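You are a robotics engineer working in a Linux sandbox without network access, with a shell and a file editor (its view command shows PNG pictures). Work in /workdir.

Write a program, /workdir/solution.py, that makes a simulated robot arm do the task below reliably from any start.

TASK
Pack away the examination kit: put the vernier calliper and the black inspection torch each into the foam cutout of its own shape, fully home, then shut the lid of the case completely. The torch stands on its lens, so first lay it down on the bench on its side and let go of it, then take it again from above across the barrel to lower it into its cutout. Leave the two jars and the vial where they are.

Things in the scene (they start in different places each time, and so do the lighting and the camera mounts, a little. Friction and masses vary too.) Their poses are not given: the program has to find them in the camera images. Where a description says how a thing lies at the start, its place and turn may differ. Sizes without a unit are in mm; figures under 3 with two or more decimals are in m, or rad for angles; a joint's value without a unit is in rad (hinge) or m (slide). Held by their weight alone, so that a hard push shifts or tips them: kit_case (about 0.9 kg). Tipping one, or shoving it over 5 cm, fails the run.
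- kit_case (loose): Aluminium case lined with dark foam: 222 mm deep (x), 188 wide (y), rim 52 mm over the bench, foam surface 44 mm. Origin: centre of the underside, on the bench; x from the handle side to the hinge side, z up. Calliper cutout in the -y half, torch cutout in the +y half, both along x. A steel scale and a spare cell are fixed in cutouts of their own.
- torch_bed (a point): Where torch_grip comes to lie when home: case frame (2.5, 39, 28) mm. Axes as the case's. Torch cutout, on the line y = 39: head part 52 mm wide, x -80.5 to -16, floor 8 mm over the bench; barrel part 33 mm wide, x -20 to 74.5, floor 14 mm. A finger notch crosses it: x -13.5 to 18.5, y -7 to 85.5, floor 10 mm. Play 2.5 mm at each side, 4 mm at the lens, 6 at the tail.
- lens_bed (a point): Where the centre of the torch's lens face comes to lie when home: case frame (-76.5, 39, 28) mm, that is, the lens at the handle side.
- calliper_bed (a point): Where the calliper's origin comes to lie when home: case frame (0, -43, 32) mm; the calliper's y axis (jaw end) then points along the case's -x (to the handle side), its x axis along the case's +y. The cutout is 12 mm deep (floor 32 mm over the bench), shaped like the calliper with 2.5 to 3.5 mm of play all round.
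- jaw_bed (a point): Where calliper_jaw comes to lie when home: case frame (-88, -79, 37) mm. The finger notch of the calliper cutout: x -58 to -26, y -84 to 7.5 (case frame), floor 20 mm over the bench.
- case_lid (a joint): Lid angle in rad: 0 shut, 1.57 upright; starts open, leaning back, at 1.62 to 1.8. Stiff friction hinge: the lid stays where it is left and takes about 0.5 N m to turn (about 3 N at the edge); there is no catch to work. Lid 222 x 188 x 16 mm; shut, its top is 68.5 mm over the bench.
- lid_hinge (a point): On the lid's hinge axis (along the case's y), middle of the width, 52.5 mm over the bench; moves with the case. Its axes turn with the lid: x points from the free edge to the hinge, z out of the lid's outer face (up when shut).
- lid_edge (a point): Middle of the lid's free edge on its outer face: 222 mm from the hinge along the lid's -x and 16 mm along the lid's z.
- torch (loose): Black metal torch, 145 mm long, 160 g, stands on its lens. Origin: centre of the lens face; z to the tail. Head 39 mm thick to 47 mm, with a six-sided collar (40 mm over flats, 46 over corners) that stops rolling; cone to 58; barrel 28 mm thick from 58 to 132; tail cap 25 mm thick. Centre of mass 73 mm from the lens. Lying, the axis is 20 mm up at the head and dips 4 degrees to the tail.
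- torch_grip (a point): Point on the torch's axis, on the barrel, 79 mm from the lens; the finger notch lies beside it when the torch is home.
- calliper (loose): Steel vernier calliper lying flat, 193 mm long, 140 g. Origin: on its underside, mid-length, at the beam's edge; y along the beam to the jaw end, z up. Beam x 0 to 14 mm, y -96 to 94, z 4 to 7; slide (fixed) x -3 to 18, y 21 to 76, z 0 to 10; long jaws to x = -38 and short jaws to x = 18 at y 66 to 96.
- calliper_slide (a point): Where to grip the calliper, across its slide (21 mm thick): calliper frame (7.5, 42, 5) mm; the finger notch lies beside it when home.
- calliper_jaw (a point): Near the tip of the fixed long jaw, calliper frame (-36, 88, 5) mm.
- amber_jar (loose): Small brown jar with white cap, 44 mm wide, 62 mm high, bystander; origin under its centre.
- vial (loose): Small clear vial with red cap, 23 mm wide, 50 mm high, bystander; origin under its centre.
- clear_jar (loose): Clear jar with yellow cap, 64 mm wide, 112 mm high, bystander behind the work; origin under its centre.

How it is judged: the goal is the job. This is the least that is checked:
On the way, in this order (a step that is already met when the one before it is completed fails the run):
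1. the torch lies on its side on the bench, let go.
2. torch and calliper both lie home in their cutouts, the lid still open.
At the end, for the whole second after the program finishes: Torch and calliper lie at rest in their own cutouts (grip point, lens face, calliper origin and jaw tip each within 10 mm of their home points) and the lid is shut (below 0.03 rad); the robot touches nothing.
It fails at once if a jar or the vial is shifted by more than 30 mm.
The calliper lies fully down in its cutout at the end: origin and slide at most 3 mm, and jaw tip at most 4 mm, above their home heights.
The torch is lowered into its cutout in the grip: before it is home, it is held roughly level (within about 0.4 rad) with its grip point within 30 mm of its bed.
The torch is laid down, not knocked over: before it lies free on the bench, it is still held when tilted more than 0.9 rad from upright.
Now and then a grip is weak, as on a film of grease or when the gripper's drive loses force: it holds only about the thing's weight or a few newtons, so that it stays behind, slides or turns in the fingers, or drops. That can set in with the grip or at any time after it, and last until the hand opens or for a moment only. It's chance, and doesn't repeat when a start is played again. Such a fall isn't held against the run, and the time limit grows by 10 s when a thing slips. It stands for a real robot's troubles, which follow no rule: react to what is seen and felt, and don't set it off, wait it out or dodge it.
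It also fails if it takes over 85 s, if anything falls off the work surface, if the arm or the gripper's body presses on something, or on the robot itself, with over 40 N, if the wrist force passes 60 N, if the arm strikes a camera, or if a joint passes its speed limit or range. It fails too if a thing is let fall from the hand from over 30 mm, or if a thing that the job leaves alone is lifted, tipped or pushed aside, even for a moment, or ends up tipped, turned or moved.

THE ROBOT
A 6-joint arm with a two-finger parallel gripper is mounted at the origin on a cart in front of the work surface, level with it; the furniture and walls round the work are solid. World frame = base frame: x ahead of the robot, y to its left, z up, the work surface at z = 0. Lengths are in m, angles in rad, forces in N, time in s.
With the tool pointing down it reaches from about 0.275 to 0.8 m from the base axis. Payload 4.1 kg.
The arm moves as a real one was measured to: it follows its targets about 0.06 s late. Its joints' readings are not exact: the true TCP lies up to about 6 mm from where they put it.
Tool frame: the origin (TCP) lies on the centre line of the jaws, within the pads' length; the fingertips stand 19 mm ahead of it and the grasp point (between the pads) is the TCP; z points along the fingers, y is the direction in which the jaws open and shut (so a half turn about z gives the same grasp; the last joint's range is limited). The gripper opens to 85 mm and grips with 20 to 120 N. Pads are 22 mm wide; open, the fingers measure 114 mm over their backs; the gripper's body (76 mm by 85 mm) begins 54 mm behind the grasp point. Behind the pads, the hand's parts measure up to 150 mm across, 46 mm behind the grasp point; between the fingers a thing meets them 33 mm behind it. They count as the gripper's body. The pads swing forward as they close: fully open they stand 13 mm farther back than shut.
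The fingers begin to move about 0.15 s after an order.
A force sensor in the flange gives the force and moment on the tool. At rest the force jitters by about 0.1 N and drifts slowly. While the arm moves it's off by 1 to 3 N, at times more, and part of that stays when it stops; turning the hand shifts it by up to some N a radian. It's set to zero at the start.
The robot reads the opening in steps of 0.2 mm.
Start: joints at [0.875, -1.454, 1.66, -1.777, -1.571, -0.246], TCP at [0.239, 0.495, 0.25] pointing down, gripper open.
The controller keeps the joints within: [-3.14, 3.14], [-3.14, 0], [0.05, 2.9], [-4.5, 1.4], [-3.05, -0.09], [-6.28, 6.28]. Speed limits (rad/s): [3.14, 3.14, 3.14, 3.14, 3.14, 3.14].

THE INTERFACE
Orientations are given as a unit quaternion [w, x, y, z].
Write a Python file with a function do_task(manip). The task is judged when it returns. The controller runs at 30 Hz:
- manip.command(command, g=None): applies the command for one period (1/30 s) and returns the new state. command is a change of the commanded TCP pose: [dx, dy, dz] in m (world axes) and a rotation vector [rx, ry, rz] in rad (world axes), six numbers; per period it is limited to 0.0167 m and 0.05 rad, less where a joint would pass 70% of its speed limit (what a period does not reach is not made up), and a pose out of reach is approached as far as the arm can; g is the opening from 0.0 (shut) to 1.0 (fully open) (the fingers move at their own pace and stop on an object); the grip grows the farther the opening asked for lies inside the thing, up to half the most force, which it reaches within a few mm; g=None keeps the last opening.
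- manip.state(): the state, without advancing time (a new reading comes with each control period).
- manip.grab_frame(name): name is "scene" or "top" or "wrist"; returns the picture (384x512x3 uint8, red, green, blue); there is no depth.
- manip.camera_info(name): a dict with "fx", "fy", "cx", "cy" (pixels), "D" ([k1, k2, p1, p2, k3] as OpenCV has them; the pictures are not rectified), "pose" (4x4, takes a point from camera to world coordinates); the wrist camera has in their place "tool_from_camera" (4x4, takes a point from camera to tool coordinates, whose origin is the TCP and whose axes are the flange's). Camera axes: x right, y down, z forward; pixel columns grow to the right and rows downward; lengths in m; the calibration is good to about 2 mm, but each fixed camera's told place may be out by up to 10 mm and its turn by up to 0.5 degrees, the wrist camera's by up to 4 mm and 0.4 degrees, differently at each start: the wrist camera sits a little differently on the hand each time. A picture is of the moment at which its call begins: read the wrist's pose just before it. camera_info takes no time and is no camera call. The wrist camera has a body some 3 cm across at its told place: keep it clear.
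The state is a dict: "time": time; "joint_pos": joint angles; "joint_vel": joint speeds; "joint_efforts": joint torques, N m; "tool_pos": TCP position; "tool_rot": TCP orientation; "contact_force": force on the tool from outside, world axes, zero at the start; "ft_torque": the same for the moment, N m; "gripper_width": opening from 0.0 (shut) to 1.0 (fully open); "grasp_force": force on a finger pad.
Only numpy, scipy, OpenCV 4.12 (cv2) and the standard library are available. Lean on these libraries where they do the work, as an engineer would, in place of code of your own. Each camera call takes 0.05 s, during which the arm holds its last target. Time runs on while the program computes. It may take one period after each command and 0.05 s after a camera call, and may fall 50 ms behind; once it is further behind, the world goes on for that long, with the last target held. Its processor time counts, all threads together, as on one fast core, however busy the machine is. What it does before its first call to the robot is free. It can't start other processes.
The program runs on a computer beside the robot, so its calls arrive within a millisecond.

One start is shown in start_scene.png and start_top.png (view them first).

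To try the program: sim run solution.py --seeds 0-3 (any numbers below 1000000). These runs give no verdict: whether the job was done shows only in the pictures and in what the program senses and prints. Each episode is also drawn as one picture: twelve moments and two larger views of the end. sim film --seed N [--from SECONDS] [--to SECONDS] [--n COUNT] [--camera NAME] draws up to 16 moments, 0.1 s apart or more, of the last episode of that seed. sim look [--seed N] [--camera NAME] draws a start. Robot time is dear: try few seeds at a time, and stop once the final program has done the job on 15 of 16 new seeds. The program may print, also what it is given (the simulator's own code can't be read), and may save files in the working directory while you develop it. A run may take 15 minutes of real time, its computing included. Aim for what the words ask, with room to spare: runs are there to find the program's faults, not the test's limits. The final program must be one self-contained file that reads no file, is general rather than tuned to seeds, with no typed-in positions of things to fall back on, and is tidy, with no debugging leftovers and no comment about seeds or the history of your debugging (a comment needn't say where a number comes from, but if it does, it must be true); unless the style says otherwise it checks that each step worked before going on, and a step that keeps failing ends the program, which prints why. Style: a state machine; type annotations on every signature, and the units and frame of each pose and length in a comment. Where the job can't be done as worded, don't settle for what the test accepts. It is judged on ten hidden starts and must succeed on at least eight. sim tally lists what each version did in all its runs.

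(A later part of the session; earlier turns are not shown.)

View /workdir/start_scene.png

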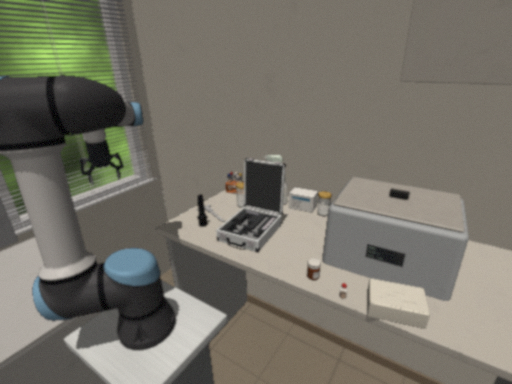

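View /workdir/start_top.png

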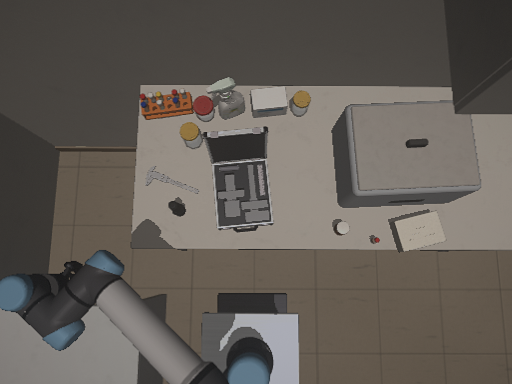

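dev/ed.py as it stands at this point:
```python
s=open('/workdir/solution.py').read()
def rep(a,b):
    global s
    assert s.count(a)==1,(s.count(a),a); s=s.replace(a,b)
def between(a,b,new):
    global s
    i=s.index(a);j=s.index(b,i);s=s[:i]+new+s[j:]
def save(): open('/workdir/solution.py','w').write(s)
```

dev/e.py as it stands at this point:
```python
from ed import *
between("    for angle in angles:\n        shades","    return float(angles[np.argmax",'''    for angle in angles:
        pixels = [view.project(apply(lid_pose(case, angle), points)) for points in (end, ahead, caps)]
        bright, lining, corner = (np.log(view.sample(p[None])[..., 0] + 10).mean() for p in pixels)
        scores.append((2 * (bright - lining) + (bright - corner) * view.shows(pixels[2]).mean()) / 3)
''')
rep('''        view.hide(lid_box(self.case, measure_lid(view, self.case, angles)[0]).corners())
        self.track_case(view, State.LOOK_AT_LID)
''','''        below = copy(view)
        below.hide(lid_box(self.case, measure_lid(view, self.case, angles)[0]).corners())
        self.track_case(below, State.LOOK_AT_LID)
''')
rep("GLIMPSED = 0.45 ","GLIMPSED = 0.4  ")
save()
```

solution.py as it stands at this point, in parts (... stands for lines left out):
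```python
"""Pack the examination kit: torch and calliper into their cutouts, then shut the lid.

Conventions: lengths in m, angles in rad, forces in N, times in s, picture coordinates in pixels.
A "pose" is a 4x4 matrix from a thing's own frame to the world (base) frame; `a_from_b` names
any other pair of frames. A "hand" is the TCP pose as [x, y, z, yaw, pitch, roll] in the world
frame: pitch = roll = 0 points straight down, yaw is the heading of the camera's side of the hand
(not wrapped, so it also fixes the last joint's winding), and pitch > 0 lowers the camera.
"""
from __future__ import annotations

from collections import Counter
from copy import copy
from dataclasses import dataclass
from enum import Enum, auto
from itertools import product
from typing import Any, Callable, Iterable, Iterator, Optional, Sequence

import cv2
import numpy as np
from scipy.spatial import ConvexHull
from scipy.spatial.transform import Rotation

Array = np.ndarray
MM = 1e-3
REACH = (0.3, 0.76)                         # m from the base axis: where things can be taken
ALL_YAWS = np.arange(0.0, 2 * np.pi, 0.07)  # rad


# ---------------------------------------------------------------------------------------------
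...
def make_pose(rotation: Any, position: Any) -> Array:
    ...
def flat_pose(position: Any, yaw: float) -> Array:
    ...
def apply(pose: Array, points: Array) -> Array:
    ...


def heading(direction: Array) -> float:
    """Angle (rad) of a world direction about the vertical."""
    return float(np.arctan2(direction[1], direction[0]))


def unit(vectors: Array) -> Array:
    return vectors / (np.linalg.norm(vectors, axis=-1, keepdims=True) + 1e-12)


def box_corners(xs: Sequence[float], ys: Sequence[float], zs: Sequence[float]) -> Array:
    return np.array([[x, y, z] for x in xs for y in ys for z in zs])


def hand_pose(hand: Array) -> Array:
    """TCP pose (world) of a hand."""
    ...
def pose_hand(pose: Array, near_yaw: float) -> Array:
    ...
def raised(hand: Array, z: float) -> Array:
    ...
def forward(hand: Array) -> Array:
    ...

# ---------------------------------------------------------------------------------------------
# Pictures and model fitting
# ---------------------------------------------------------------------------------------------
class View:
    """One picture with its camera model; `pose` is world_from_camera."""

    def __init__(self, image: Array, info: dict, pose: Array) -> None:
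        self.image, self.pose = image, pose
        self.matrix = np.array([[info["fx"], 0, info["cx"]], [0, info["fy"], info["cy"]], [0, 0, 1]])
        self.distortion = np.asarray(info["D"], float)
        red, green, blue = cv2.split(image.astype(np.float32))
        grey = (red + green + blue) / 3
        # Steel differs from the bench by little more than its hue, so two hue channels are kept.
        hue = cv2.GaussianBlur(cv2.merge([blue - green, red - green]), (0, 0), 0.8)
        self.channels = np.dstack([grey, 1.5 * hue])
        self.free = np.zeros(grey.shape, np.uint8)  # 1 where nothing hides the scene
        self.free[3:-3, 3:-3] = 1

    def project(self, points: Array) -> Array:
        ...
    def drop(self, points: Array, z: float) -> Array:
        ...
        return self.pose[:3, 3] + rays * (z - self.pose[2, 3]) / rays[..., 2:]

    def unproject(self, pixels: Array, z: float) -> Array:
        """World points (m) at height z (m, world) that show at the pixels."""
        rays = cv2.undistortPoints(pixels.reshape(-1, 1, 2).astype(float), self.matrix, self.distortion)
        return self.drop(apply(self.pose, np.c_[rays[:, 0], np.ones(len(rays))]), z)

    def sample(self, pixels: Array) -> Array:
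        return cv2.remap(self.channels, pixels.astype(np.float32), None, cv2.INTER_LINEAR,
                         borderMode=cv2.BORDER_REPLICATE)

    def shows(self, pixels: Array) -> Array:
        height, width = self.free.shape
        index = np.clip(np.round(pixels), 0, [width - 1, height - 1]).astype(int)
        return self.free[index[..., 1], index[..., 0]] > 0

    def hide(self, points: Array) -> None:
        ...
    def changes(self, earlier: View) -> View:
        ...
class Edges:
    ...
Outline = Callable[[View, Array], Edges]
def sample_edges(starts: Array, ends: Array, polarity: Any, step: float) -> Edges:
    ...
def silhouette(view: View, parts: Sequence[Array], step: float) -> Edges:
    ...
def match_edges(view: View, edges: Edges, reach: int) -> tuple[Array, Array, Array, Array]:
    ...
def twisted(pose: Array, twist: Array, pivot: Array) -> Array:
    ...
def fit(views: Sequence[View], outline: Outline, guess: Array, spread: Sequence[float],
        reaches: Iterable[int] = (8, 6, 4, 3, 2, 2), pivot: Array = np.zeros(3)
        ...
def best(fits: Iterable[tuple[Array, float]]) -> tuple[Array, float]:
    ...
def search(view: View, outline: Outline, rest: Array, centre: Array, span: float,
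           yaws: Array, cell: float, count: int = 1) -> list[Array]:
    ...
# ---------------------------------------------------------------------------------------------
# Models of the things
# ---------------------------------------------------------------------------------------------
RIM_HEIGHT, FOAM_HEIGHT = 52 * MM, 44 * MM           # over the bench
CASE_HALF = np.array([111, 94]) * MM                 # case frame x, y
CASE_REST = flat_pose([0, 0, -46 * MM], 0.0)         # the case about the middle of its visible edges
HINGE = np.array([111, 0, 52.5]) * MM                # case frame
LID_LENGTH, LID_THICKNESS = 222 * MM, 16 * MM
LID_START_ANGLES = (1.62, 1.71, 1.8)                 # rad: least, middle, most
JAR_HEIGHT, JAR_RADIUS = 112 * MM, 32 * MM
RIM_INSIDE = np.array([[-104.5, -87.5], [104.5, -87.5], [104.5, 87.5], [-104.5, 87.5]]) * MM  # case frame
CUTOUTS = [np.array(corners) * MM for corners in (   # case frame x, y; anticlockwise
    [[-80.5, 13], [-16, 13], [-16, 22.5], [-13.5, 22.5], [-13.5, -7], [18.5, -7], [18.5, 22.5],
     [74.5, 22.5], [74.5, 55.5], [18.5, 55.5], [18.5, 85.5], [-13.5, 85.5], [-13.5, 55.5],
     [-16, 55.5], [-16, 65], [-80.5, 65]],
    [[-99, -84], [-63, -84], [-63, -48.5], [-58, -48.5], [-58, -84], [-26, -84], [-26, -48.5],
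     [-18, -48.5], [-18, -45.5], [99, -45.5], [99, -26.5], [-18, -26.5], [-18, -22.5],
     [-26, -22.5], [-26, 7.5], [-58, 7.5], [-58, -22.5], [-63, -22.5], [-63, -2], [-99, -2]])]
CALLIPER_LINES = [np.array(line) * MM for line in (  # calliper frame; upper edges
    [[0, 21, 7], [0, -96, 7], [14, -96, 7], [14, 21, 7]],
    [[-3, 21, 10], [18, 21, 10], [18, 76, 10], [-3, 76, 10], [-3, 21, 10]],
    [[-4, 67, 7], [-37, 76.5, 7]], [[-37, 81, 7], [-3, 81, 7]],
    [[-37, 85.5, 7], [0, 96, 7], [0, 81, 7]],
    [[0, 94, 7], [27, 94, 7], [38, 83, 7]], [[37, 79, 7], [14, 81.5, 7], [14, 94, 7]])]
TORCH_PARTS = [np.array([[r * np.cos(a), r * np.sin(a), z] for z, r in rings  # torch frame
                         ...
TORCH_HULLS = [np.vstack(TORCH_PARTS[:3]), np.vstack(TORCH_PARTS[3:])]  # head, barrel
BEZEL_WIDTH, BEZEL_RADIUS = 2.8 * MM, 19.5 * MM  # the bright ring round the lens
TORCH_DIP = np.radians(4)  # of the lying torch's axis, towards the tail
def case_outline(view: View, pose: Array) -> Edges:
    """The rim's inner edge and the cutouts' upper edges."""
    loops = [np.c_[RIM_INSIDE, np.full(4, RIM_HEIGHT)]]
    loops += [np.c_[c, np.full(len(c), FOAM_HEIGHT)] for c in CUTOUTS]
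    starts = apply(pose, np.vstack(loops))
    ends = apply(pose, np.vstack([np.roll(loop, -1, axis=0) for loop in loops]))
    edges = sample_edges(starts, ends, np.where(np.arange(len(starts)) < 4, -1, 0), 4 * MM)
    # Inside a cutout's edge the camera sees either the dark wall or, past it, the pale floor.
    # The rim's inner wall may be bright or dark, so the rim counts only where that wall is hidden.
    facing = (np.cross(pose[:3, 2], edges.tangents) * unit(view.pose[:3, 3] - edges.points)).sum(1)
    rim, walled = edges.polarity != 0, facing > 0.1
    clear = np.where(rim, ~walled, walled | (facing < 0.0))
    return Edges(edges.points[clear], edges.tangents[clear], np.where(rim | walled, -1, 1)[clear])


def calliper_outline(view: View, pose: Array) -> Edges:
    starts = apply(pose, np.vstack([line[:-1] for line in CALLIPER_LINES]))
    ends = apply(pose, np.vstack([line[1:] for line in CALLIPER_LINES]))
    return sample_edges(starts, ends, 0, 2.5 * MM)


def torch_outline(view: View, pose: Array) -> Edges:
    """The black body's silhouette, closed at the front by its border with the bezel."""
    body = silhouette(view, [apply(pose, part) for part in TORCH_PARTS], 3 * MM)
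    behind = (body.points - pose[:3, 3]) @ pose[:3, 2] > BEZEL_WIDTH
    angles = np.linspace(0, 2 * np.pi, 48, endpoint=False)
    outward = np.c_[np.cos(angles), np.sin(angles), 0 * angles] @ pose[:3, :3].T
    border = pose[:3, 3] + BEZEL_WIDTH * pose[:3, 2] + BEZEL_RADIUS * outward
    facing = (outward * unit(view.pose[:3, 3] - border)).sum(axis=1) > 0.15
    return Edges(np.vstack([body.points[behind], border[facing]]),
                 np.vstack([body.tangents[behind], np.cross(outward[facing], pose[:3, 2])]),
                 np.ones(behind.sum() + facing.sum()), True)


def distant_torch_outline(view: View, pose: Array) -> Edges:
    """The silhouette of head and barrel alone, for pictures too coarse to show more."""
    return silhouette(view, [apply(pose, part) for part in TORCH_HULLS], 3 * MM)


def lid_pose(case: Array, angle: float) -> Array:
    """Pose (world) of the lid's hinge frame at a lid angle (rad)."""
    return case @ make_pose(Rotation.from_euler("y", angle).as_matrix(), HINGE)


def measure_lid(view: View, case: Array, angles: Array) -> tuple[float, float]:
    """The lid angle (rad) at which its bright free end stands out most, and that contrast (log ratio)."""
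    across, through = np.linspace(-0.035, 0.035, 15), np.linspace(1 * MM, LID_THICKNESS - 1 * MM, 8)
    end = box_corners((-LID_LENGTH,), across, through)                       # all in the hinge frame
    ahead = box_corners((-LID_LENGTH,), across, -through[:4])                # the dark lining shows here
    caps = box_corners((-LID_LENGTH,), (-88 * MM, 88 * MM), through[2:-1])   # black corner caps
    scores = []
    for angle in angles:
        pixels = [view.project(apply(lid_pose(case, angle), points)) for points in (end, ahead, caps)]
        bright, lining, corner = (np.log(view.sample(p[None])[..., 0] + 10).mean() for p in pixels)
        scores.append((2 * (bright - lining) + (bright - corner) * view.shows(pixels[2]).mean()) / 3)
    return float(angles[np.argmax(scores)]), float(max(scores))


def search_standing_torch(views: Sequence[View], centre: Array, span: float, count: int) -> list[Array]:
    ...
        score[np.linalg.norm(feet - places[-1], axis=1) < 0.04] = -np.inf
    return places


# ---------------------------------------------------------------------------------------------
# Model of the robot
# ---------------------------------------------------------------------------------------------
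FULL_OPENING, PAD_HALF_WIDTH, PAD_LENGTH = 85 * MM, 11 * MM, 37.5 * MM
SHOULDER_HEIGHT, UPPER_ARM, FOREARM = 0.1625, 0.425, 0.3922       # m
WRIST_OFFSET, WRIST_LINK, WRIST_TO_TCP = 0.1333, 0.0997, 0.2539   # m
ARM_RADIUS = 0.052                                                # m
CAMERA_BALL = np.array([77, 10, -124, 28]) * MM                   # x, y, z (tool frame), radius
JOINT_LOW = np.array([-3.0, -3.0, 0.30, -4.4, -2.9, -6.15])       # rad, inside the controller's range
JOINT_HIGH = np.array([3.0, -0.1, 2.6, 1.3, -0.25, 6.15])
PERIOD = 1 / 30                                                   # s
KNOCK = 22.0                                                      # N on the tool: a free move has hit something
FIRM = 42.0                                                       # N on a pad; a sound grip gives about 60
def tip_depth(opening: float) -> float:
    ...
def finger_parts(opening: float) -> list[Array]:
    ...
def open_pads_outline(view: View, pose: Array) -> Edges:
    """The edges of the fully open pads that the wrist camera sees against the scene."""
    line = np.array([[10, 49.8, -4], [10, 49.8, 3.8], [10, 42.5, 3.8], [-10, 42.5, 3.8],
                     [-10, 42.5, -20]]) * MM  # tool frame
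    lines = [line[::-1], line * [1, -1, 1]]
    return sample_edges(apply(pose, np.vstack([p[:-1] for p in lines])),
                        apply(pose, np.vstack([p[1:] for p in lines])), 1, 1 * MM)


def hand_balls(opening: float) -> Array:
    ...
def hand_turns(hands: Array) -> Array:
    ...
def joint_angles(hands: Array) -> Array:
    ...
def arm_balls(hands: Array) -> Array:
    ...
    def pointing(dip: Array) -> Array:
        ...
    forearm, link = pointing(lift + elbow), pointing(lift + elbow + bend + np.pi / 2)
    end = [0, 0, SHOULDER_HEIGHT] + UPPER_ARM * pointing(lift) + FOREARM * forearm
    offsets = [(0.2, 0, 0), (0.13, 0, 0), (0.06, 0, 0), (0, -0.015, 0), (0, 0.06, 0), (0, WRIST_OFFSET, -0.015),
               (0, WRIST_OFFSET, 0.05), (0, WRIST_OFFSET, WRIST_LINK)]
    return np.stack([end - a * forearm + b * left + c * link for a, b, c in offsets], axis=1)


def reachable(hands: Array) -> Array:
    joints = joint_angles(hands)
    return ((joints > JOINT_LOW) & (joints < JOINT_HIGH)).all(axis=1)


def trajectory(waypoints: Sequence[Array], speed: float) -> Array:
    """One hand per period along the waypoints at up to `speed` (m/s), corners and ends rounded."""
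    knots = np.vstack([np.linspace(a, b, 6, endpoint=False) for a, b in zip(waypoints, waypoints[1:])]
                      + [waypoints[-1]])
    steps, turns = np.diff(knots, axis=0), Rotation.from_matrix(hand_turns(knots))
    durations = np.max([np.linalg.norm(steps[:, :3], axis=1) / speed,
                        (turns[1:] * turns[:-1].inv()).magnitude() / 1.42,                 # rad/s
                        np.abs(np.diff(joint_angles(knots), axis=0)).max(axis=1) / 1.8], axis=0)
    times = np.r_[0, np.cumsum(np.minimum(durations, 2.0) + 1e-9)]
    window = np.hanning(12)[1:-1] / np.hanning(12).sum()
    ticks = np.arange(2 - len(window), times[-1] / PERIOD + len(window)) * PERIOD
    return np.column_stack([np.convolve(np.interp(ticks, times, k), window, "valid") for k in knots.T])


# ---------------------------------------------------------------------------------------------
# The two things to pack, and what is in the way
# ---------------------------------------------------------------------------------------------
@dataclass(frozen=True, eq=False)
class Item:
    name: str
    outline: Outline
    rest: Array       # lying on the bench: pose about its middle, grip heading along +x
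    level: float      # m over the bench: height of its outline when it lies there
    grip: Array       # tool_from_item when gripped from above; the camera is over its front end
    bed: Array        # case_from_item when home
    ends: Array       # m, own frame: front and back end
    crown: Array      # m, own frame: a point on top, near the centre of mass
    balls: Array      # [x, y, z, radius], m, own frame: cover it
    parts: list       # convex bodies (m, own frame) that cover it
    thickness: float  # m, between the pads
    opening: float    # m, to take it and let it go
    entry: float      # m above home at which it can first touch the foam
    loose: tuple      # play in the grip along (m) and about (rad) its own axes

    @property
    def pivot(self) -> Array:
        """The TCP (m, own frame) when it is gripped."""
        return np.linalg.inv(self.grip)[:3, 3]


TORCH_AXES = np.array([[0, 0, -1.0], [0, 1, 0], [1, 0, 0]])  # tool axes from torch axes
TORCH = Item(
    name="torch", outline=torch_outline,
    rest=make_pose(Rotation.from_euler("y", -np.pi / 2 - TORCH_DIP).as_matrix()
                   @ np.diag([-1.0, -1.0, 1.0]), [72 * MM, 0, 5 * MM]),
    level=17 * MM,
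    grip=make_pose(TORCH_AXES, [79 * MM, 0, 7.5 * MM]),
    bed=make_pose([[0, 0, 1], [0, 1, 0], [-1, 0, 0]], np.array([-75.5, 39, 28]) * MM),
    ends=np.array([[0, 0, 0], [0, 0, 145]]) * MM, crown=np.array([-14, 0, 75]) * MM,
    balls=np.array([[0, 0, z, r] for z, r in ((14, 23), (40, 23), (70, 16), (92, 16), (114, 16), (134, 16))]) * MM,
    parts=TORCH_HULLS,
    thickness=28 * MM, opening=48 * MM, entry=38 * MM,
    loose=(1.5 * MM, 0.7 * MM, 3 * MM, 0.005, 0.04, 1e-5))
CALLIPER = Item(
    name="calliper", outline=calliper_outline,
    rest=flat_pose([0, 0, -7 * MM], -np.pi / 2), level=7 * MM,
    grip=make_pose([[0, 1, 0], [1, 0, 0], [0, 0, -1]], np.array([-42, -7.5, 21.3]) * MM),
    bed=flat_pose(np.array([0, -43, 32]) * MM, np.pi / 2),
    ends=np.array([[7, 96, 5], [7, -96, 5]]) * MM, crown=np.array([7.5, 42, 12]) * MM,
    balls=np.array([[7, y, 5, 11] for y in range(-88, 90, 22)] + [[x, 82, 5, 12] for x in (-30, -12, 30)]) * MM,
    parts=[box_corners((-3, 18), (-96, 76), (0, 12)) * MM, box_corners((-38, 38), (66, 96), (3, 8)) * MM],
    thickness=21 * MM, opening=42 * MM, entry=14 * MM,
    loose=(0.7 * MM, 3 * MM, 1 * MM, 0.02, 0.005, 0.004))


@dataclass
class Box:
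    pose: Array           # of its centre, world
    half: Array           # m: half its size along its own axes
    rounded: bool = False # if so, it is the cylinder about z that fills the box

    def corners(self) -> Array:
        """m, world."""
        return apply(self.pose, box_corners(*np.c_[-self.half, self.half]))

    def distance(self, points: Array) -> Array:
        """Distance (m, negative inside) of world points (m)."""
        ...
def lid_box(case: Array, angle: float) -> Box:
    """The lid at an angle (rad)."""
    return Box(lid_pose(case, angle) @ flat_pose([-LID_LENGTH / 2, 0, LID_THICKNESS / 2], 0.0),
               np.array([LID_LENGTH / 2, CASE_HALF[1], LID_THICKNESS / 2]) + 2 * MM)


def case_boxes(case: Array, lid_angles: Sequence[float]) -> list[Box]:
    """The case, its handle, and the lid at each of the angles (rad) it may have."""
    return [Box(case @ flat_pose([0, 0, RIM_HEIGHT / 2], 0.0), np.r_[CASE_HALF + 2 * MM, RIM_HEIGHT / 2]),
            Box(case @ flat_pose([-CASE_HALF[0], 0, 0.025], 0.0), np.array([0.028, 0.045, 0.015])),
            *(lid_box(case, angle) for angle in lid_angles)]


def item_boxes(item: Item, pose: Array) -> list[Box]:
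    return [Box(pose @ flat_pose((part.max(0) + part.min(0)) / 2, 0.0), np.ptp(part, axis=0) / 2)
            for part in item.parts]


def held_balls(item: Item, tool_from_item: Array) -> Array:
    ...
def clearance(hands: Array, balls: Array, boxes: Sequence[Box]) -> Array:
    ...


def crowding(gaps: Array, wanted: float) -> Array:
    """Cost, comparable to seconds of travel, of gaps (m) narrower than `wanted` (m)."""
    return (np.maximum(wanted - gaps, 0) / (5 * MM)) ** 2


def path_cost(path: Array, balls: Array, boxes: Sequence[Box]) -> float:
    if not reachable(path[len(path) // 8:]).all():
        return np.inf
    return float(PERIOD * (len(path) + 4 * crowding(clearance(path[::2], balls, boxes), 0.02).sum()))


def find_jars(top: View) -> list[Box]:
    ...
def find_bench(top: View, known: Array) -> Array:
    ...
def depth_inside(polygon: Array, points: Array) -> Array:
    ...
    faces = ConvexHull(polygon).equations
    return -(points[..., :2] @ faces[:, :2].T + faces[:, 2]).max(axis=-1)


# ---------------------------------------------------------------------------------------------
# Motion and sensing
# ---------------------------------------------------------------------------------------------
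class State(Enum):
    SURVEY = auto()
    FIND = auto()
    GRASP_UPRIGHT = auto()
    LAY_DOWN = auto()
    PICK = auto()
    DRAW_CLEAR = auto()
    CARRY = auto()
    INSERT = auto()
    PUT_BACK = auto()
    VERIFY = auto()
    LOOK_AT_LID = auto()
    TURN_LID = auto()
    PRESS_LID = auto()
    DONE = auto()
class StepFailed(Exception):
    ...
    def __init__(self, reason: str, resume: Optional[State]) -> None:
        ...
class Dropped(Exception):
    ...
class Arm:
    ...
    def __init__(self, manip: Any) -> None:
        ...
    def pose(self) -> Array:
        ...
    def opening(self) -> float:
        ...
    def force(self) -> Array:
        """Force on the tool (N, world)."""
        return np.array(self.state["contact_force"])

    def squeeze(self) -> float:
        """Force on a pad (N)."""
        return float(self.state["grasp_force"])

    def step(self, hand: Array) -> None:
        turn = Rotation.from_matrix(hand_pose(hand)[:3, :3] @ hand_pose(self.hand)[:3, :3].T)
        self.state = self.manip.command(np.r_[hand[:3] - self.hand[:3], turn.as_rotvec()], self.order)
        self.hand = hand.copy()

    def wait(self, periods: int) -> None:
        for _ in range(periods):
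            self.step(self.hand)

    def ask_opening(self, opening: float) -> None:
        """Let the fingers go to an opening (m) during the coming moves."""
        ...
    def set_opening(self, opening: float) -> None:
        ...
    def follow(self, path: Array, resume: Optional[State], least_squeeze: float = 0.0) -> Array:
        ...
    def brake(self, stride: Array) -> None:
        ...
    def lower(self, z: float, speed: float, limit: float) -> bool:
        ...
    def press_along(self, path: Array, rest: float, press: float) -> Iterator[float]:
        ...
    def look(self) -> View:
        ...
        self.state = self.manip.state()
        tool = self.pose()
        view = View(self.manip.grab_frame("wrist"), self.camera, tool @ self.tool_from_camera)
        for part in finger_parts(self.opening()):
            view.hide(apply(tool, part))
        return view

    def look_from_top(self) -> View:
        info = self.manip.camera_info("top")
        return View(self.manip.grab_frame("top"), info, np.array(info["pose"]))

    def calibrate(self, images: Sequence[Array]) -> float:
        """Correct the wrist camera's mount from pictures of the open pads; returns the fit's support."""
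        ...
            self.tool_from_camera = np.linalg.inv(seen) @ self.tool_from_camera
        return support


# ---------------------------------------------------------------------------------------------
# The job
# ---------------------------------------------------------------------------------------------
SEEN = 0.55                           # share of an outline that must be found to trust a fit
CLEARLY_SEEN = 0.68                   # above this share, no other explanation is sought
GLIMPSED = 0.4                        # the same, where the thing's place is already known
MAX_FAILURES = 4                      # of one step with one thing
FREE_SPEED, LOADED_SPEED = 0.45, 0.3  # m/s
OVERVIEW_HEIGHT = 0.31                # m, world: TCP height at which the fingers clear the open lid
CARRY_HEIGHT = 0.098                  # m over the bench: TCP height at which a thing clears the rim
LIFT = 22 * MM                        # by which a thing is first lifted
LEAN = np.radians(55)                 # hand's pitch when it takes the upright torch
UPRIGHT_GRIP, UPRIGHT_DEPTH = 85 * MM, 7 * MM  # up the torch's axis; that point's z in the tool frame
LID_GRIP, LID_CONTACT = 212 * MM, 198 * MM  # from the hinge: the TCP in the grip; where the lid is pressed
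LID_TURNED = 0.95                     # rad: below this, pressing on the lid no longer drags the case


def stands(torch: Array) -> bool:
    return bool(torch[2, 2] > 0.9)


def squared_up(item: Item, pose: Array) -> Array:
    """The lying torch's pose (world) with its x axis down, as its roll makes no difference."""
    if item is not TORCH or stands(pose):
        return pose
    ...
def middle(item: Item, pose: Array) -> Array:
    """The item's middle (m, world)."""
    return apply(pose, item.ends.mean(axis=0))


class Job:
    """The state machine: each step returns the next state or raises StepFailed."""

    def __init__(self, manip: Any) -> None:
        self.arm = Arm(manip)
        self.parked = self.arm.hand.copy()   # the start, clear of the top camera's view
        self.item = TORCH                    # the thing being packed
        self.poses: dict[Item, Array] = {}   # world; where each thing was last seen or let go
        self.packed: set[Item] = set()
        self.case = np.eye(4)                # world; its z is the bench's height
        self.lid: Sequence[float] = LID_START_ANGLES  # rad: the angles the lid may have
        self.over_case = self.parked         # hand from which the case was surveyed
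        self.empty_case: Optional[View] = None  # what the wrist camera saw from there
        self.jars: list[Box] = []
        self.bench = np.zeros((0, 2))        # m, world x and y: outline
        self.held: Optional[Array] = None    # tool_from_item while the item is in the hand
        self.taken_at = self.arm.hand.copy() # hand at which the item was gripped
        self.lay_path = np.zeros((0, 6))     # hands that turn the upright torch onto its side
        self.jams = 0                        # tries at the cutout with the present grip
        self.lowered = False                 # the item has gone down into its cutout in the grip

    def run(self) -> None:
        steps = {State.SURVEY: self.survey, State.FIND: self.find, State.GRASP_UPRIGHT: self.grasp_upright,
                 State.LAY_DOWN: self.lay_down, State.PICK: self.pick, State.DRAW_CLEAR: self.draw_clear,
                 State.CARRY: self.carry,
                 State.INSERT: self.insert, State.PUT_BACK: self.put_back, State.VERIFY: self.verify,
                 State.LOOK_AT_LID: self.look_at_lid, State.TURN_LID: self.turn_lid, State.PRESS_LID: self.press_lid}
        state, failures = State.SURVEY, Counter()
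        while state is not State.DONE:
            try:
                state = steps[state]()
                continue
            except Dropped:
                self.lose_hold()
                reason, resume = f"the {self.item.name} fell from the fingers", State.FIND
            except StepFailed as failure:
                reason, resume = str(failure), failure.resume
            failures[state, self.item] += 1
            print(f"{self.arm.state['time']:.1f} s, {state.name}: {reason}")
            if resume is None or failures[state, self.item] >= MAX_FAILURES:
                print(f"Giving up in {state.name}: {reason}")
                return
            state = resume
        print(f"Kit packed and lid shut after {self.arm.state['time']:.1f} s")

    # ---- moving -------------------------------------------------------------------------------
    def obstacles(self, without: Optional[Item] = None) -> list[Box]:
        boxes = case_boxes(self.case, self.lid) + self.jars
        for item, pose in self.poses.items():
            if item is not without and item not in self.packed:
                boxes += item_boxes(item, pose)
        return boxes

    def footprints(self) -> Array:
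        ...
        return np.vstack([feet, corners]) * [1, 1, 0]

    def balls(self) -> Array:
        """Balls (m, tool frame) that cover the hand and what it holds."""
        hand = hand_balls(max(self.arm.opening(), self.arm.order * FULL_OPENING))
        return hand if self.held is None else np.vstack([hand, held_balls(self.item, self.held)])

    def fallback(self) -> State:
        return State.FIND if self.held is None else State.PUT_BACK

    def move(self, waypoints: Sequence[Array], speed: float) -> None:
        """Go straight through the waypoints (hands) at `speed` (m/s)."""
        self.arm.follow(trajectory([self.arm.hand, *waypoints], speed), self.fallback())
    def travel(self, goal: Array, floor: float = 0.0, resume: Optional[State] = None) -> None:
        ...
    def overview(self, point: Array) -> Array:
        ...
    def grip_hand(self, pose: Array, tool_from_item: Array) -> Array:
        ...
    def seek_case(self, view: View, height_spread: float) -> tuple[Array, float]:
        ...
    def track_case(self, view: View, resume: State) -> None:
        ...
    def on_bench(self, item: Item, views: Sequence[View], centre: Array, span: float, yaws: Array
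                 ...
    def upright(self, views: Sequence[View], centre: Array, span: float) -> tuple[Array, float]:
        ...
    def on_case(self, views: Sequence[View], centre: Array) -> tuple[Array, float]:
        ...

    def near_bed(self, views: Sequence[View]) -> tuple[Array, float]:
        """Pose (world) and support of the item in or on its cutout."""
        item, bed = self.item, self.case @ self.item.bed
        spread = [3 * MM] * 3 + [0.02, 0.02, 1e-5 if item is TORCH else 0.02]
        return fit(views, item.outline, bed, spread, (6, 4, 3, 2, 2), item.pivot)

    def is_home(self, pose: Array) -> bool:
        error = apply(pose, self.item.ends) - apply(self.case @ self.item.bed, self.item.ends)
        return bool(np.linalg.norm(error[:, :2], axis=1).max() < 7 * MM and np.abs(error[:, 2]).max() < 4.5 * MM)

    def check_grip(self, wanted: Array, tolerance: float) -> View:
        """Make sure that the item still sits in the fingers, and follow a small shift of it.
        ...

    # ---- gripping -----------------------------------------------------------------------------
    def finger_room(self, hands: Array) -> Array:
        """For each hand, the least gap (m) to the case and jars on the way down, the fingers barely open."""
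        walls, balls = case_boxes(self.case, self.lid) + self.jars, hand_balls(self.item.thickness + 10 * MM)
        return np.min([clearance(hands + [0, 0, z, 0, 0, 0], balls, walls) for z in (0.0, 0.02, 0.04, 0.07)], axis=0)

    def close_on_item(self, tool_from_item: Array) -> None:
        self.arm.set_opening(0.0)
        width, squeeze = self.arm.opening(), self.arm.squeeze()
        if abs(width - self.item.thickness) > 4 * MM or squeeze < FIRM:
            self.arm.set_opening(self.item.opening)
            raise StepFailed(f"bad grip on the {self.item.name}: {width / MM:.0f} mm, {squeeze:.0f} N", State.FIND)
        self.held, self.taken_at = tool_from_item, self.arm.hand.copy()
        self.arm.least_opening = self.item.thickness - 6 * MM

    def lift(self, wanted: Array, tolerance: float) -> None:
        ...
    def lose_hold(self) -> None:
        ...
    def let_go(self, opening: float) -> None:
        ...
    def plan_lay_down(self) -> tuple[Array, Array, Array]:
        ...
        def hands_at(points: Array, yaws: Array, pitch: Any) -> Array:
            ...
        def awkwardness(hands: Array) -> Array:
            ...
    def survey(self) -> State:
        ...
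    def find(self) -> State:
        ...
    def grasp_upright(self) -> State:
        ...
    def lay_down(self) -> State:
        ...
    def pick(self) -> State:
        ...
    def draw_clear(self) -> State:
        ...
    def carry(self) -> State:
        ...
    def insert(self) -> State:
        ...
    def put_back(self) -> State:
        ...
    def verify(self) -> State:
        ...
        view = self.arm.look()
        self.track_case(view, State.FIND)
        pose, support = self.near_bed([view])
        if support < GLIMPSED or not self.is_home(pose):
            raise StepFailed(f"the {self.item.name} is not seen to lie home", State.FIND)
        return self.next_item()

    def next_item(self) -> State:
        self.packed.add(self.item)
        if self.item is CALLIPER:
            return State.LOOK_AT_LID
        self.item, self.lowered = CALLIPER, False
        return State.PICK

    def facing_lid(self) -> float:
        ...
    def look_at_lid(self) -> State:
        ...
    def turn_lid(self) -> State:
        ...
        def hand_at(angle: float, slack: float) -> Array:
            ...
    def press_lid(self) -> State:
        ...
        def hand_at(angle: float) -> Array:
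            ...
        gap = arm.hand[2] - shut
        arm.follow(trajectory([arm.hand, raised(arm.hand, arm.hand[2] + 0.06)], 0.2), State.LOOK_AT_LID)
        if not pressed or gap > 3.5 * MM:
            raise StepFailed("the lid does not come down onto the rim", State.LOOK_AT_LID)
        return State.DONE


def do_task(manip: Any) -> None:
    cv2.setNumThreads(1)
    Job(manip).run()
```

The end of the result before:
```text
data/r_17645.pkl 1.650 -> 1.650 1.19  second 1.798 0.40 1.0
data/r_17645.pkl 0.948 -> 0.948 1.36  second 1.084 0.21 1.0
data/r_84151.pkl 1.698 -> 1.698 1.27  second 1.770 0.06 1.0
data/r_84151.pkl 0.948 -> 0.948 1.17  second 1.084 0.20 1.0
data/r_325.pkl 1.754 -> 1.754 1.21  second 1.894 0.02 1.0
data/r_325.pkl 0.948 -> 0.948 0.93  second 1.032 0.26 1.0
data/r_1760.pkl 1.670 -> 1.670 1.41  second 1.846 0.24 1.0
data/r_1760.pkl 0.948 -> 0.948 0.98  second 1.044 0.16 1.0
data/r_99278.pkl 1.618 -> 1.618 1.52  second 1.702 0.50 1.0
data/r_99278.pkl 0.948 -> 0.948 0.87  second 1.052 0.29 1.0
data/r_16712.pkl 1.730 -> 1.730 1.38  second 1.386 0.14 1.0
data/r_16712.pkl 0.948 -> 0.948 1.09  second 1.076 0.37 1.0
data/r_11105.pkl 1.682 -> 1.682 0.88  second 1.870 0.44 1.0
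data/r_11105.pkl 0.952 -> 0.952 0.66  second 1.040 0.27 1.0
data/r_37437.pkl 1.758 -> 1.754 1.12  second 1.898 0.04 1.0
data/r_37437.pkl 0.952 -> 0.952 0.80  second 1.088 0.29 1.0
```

```bash
cd /workdir && cat > dev/e.py <<'E'
from ed import *
def doc(sig,text):
    """insert a docstring after a one-line signature"""
    ind=' '*(len(sig)-len(sig.lstrip())+4)
    rep(sig+'\n',sig+'\n'+ind+'"""'+text+'"""\n')
doc("def unit(vectors: Array) -> Array:","The vectors scaled to length 1.")
doc("def box_corners(xs: Sequence[float], ys: Sequence[float], zs: Sequence[float]) -> Array:","All points with these coordinates, in the caller's units and frame.")
doc("    def sample(self, pixels: Array) -> Array:","Grey and hue values at a 2D array of pixels.")
doc("    def shows(self, pixels: Array) -> Array:","Whether each pixel lies in the picture and is not hidden.")
doc("def calliper_outline(view: View, pose: Array) -> Edges:","The upper edges of beam, slide and jaws of the calliper at a pose (world).")
rep('''"""The rim's inner edge and the cutouts' upper edges."""''','''"""The rim's inner edge and the cutouts' upper edges of the case at a pose (world)."""''')
rep('''"""The black body's silhouette, closed at the front by its border with the bezel."""''','''"""The black body's silhouette at a pose (world), closed at the front by its border with the bezel."""''')
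rep('''"""The silhouette of head and barrel alone, for pictures too coarse to show more."""''','''"""The silhouette of head and barrel at a pose (world), for pictures too coarse to show more."""''')
rep('''"""The edges of the fully open pads that the wrist camera sees against the scene."""''','''"""The edges of the fully open pads that the wrist camera sees, at a pose in the tool frame."""''')
rep('''"""The lid angle (rad) at which its bright free end stands out most, and that contrast (log ratio)."""''','''"""Of the `angles` (rad), the one at which the lid's bright free end stands out most, and that
    contrast (log ratio); `case` is the case's pose (world)."""''')
rep('''"""Pose (world) of the lid's hinge frame at a lid angle (rad)."""''','''"""Pose (world) of the lid's hinge frame, from the case's pose (world) and the lid angle (rad)."""''')
rep('''"""The lid at an angle (rad)."""''','''"""The lid at an angle (rad) on the case at a pose (world)."""''')
rep('''"""The case, its handle, and the lid at each of the angles (rad) it may have."""''','''"""The case at a pose (world), its handle, and the lid at each of the angles (rad) it may have."""''')
doc("def reachable(hands: Array) -> Array:","Whether each hand keeps the joints inside their working range.")
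doc("def item_boxes(item: Item, pose: Array) -> list[Box]:","Boxes that cover the item at a pose (world).")
doc("def path_cost(path: Array, balls: Array, boxes: Sequence[Box]) -> float:","Duration (s) of a path of hands, plus a penalty where the balls (m, tool frame) pass near a box.")
doc("    def step(self, hand: Array) -> None:","Command a hand for one period.")
doc("    def wait(self, periods: int) -> None:","Hold the present hand.")
doc("    def look_from_top(self) -> View:","Picture of the fixed top camera.")
doc("def stands(torch: Array) -> bool:","Whether the torch at a pose (world) is upright.")
doc("    def obstacles(self, without: Optional[Item] = None) -> list[Box]:","Everything known to stand on the bench, less one item.")
doc("    def fallback(self) -> State:","Where to go on after a move has failed.")
doc("    def is_home(self, pose: Array) -> bool:","Whether the item at a pose (world) lies in its cutout.")
doc("    def close_on_item(self, tool_from_item: Array) -> None:","Grip the item, which is then at tool_from_item, and check the width and force of the grip.")
doc("    def next_item(self) -> State:","Count the item as packed and go on to the calliper, or to the lid.")
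doc("    def run(self) -> None:","Take the steps until the job is done or one of them keeps failing.")
doc("def do_task(manip: Any) -> None:","Entry point.")
rep("info: dict, pose","info: dict[str, Any], pose")
rep("    parts: list       # convex bodies (m, own frame) that cover it\n","    parts: list[Array]  # convex bodies (m, own frame) that cover it\n")
between("    name: str\n","    @property",'''    """A thing to be packed."""
    name: str
    outline: Outline
    rest: Array               # lying on the bench: pose about its middle, grip heading along +x
    level: float              # m over the bench: height of its outline when it lies there
    grip: Array               # tool_from_item when gripped from above; the camera is over its front end
    bed: Array                # case_from_item when home
    ends: Array               # m, own frame: front and back end
    crown: Array              # m, own frame: a point on top, near the centre of mass
    balls: Array              # [x, y, z, radius], m, own frame: cover it
    parts: list[Array]        # convex bodies (m, own frame) that cover it
    thickness: float          # m, between the pads
    opening: float            # m, to take it and let it go
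    entry: float              # m above home at which it can first touch the foam
    loose: tuple[float, ...]  # play in the grip along (m) and about (rad) its own axes

''')
between("    pose: Array           # of its centre","    def corners",'''    """An obstacle."""
    pose: Array            # of its centre, world
    half: Array            # m: half its size along its own axes
    rounded: bool = False  # if so, it is the cylinder about z that fills the box

''')
rep('"""m, world."""','"""Its corners (m, world)."""')
between("        self.arm = Arm(manip)\n","    def run(self)",'''        self.arm = Arm(manip)
        self.parked = self.arm.hand.copy()            # hand at the start, clear of the top camera's view
        self.item = TORCH                             # the thing being packed
        self.poses: dict[Item, Array] = {}            # world; where each thing was last seen or let go
        self.packed: set[Item] = set()
        self.case = np.eye(4)                         # pose, world; its z is the bench's height
        self.lid: Sequence[float] = LID_START_ANGLES  # rad: the angles the lid may have
        self.over_case = self.parked                  # hand from which the case was surveyed
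        self.empty_case: Optional[View] = None        # what the wrist camera saw from there
        self.jars: list[Box] = []
        self.bench = np.zeros((0, 2))                 # m, world x and y: outline
        self.held: Optional[Array] = None             # tool_from_item while the item is in the hand
        self.taken_at = self.parked                   # hand at which the item was gripped
        self.lay_path = np.zeros((0, 6))              # hands that turn the upright torch onto its side
        self.jams = 0                                 # tries at the cutout with the present grip
        self.lowered = False                          # the item has gone down into its cutout in the grip

''')
between("        steps = {State.SURVEY","        state, failures =",'''        steps = {State.SURVEY: self.survey, State.FIND: self.find, State.GRASP_UPRIGHT: self.grasp_upright,
                 State.LAY_DOWN: self.lay_down, State.PICK: self.pick, State.DRAW_CLEAR: self.draw_clear,
                 State.CARRY: self.carry, State.INSERT: self.insert, State.PUT_BACK: self.put_back,
                 State.VERIFY: self.verify, State.LOOK_AT_LID: self.look_at_lid, State.TURN_LID: self.turn_lid,
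                 State.PRESS_LID: self.press_lid}
''')
between("SEEN = 0.55 ","\n\ndef stands",'''SEEN = 0.55                           # share of an outline that must be found to trust a fit
GLIMPSED = 0.4                        # the same, where the thing's place is roughly known
CLEARLY_SEEN = 0.68                   # above this share, no other explanation is sought
MAX_FAILURES = 4                      # of one step with one thing
FREE_SPEED, LOADED_SPEED = 0.45, 0.3  # m/s
OVERVIEW_HEIGHT = 0.31                # m, world: TCP height at which the fingers clear the open lid
CARRY_HEIGHT = 0.098                  # m over the bench: TCP height at which a thing clears the rim
LIFT = 22 * MM                        # straight up, before a new grip is checked
LEAN = np.radians(55)                 # hand's pitch when it takes the upright torch
UPRIGHT_GRIP = 85 * MM                # torch frame z of the point gripped on the upright torch's axis
UPRIGHT_DEPTH = 7 * MM                # tool frame z of that point
LID_GRIP = 212 * MM                   # along the lid from the hinge to the TCP in the grip
LID_CONTACT = 198 * MM                # along the lid from the hinge to where it is pressed
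LID_TURNED = 0.95                     # rad: below this, pressing on the lid no longer drags the case
''')
rep("LID_LENGTH, LID_THICKNESS = 222 * MM, 16 * MM\n","LID_LENGTH, LID_THICKNESS = 222 * MM, 16 * MM        # hinge frame -x, z\n")
rep("JAR_HEIGHT, JAR_RADIUS = 112 * MM, 32 * MM\n","JAR_HEIGHT, JAR_RADIUS = 112 * MM, 32 * MM           # of the tall jar, about its own upright axis\n")
rep("FULL_OPENING, PAD_HALF_WIDTH, PAD_LENGTH = 85 * MM, 11 * MM, 37.5 * MM\n","FULL_OPENING, PAD_HALF_WIDTH, PAD_LENGTH = 85 * MM, 11 * MM, 37.5 * MM  # along the tool's y, x, z\n")
rep("MM = 1e-3\n","MM = 1e-3                                   # m\n")
rep('''class State(Enum):
''','''class State(Enum):
    """The steps of the job."""
''')
rep('''import Rotation

Array''','''import Rotation

Array''')
rep('''pitch > 0 lowers the camera.
"""''','''pitch > 0 lowers the camera.

The usual course of the state machine (class Job):
    SURVEY > GRASP_UPRIGHT > LAY_DOWN > (PICK > CARRY > INSERT > VERIFY) for torch, then calliper
    > LOOK_AT_LID > TURN_LID > LOOK_AT_LID > PRESS_LID
FIND, PUT_BACK and DRAW_CLEAR recover from a lost thing, a bad grip and a thing lying too near another.
"""''')
save()
E
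python3 dev/e.py; awk 'length>120{print FILENAME":"FNR": "length}' solution.py; python3 -m pyflakes solution.py 2>&1|head; python3 - <<'E'
import ast,re
s=open('/workdir/solution.py').read();t=ast.parse(s)
for n in ast.walk(t):
    if isinstance(n,ast.FunctionDef):
        if n.returns is None or any(a.annotation is None and a.arg!='self' for a in n.args.args): print('annot',n.name)
        if not ast.get_docstring(n) : print('nodoc',n.name)
        if len(re.findall(r'\b'+n.name+r'\b',s))<2: print('unused',n.name)
for w in set(re.findall(r'\b[A-Z][A-Za-z_]{3,}\b',s)):
    if w.isupper() and len(re.findall(r'\b'+w+r'\b',s))<2: print('unused',w)
E
wc -l solution.py
```

```text
unused do_task
nodoc __init__
nodoc pointing
nodoc __init__
nodoc __init__
nodoc __init__
unused BORDER_REPLICATE
unused INTER_AREA
unused MORPH_OPEN
unused MORPH_GRADIENT
unused TM_CCORR
unused INTER_LINEAR
unused CC_STAT_AREA
1506 solution.py
```

```bash
cd /workdir && sim run solution.py --seeds 100-103
```

```text
seed 100: ran (47.58 s, 0.96 s of it while the program computed)
  peaks (forces smoothed over 0.04 s; joint_speed as a share of its limit): {'wrist_N': 9.65, 'joint_speed': 0.57}
  printed:
    Kit packed and lid shut after 46.3 s
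seed 101: ran (54.58 s, 1.82 s of it while the program computed)
  peaks (forces smoothed over 0.04 s; joint_speed as a share of its limit): {'wrist_N': 8.94, 'joint_speed': 0.59}
  printed:
    15.9 s, PICK: the torch fell from the fingers
    Kit packed and lid shut after 53.3 s
seed 102: ran (48.09 s, 0.97 s of it while the program computed)
  peaks (forces smoothed over 0.04 s; joint_speed as a share of its limit): {'wrist_N': 7.65, 'joint_speed': 0.58}
  printed:
    Kit packed and lid shut after 46.8 s
seed 103: ran (50.68 s, 1.77 s of it while the program computed)
  peaks (forces smoothed over 0.04 s; joint_speed as a share of its limit): {'wrist_N': 7.49, 'joint_speed': 0.57}
  printed:
    13.1 s, PICK: the torch is not where it should be
    Kit packed and lid shut after 49.4 s
seed 100 drawn, picture: /workdir/pics/film_31_100.png
seed 101 drawn, picture: /workdir/pics/film_31_101.png
seed 102 drawn, picture: /workdir/pics/film_31_102.png
seed 103 drawn, picture: /workdir/pics/film_31_103.png
4 run
```

```bash
cd /workdir && cat > dev/ends.py <<'E'
import sys,glob,cv2,numpy as np,os
o=[]
for s in sys.argv[1:]:
    f=max(glob.glob(f'pics/film_*_{s}.png'),key=os.path.getmtime);im=cv2.imread(f)
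    row=np.hstack([cv2.resize(im[0:225,0:300],(600,450)),cv2.resize(im[450:675,300:600],(600,450)),im[675:]])
    o.append(cv2.putText(cv2.resize(row,None,fx=.8,fy=.8,interpolation=cv2.INTER_AREA),s,(10,340),0,1,(0,255,0),2))
cv2.imwrite('m.png',np.vstack(o))
E
python3 dev/ends.py 100 101 102 103; sim film --seed 103 --from 9 --to 17 --n 16 --camera wrist; sim tally | tail -3
```

View /workdir/m.png

```text
picture: /workdir/pics/part_4_103.png
version 16, dev/dbg61.py: 1 runs, on seeds 61; peak wrist force 8 N, highest fall 21 mm, largest shift of a thing to be left alone 0 mm
version 17, dev/dbg64.py: 1 runs, on seeds 64; peak wrist force 9 N, highest fall 1 mm, largest shift of a thing to be left alone 0 mm
version 18, solution.py as it stands: 4 runs, on seeds 100-103; peak wrist force 10 N, highest fall 0 mm, largest shift of a thing to be left alone 0 mm
```

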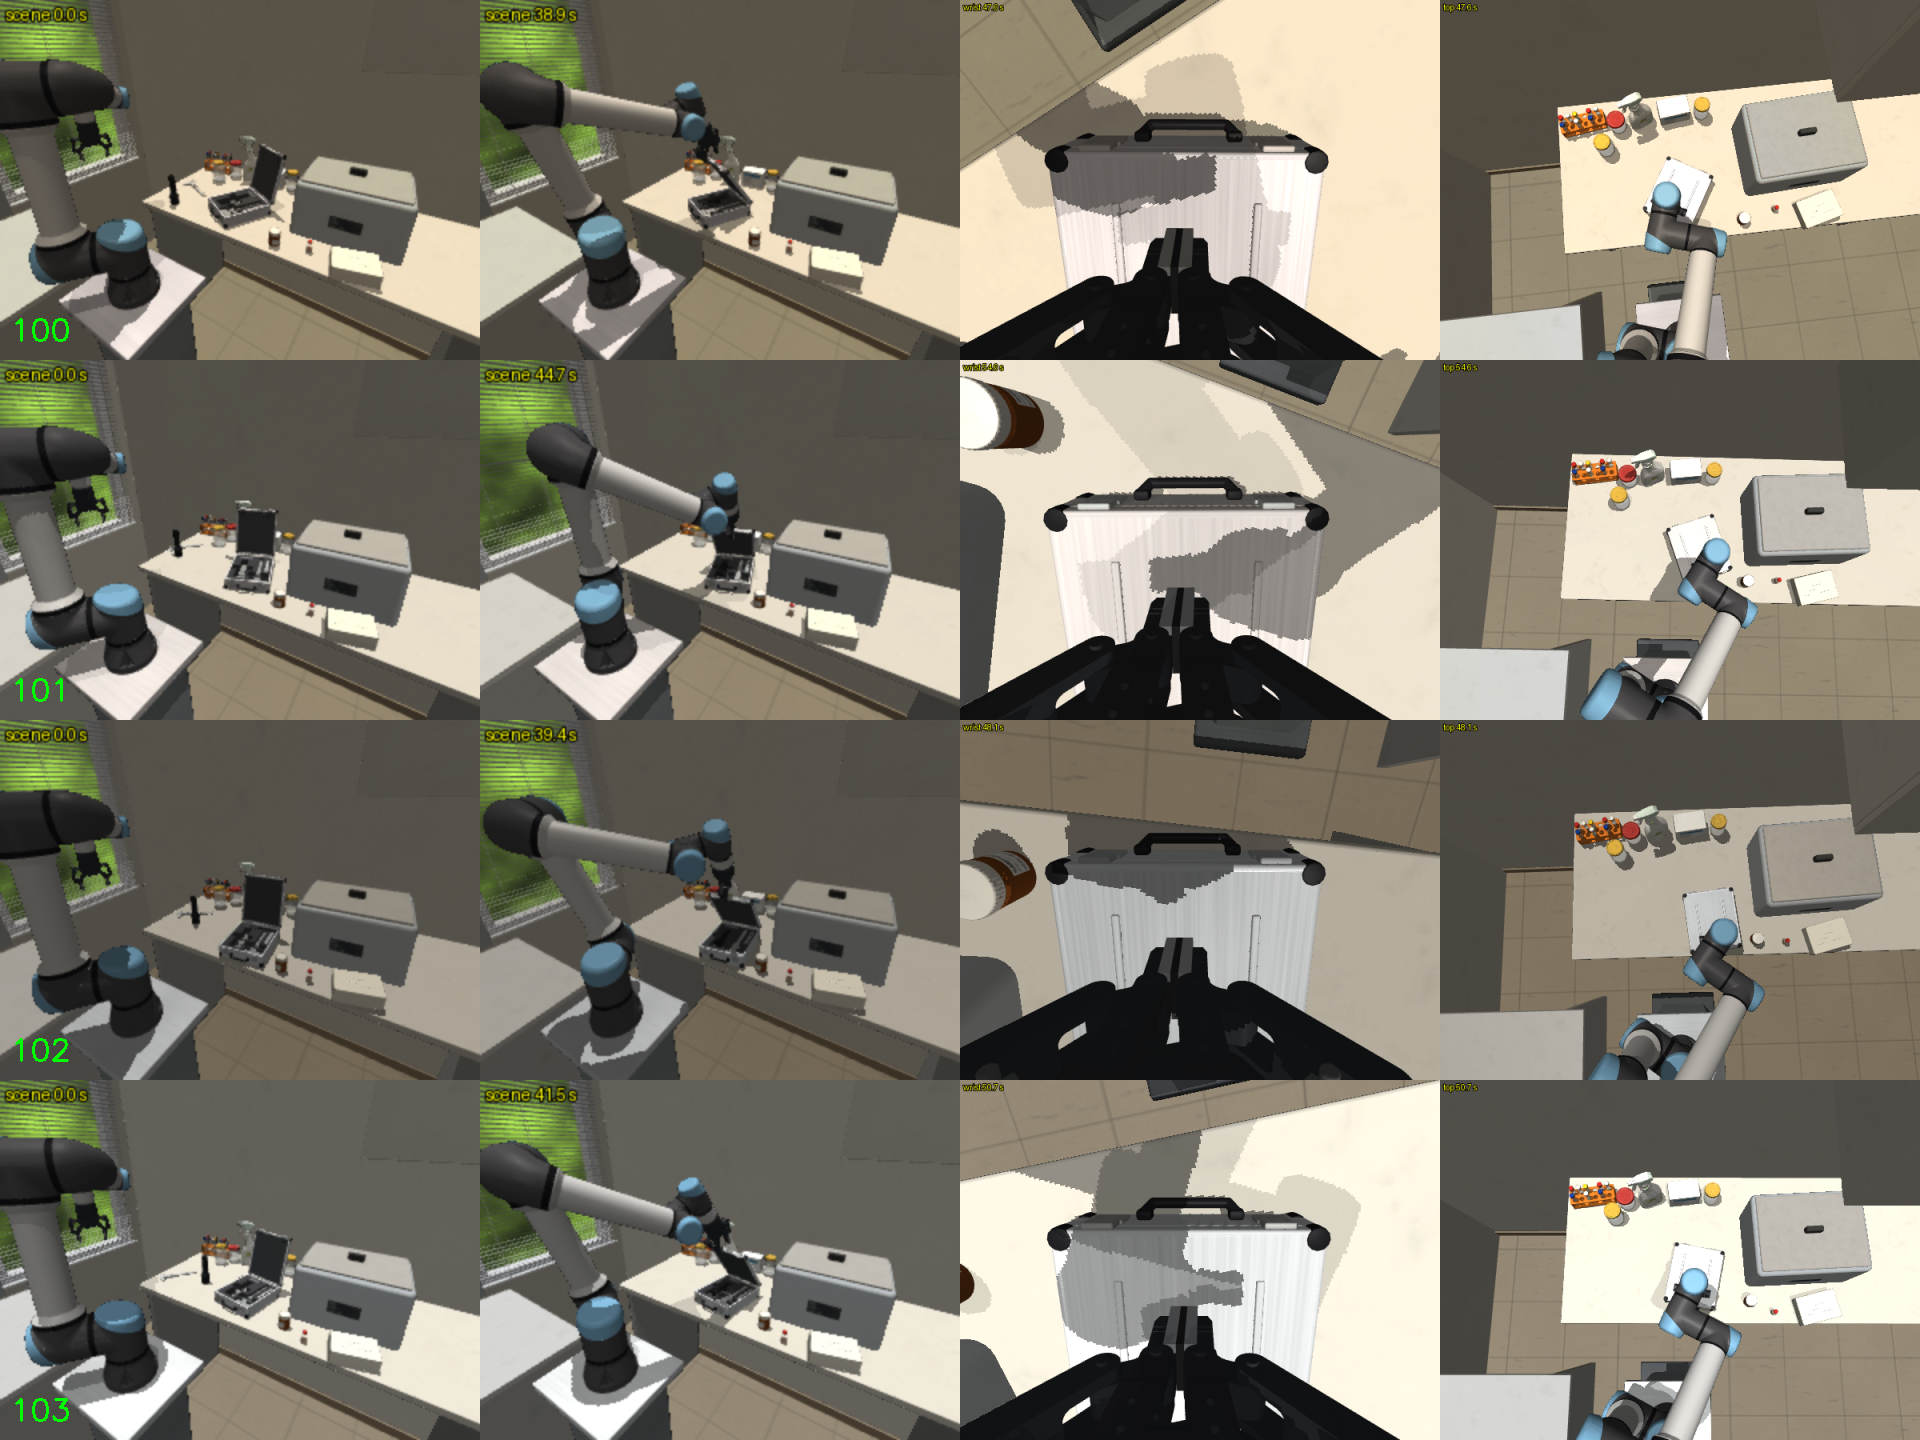

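View /workdir/pics/part_4_103.png

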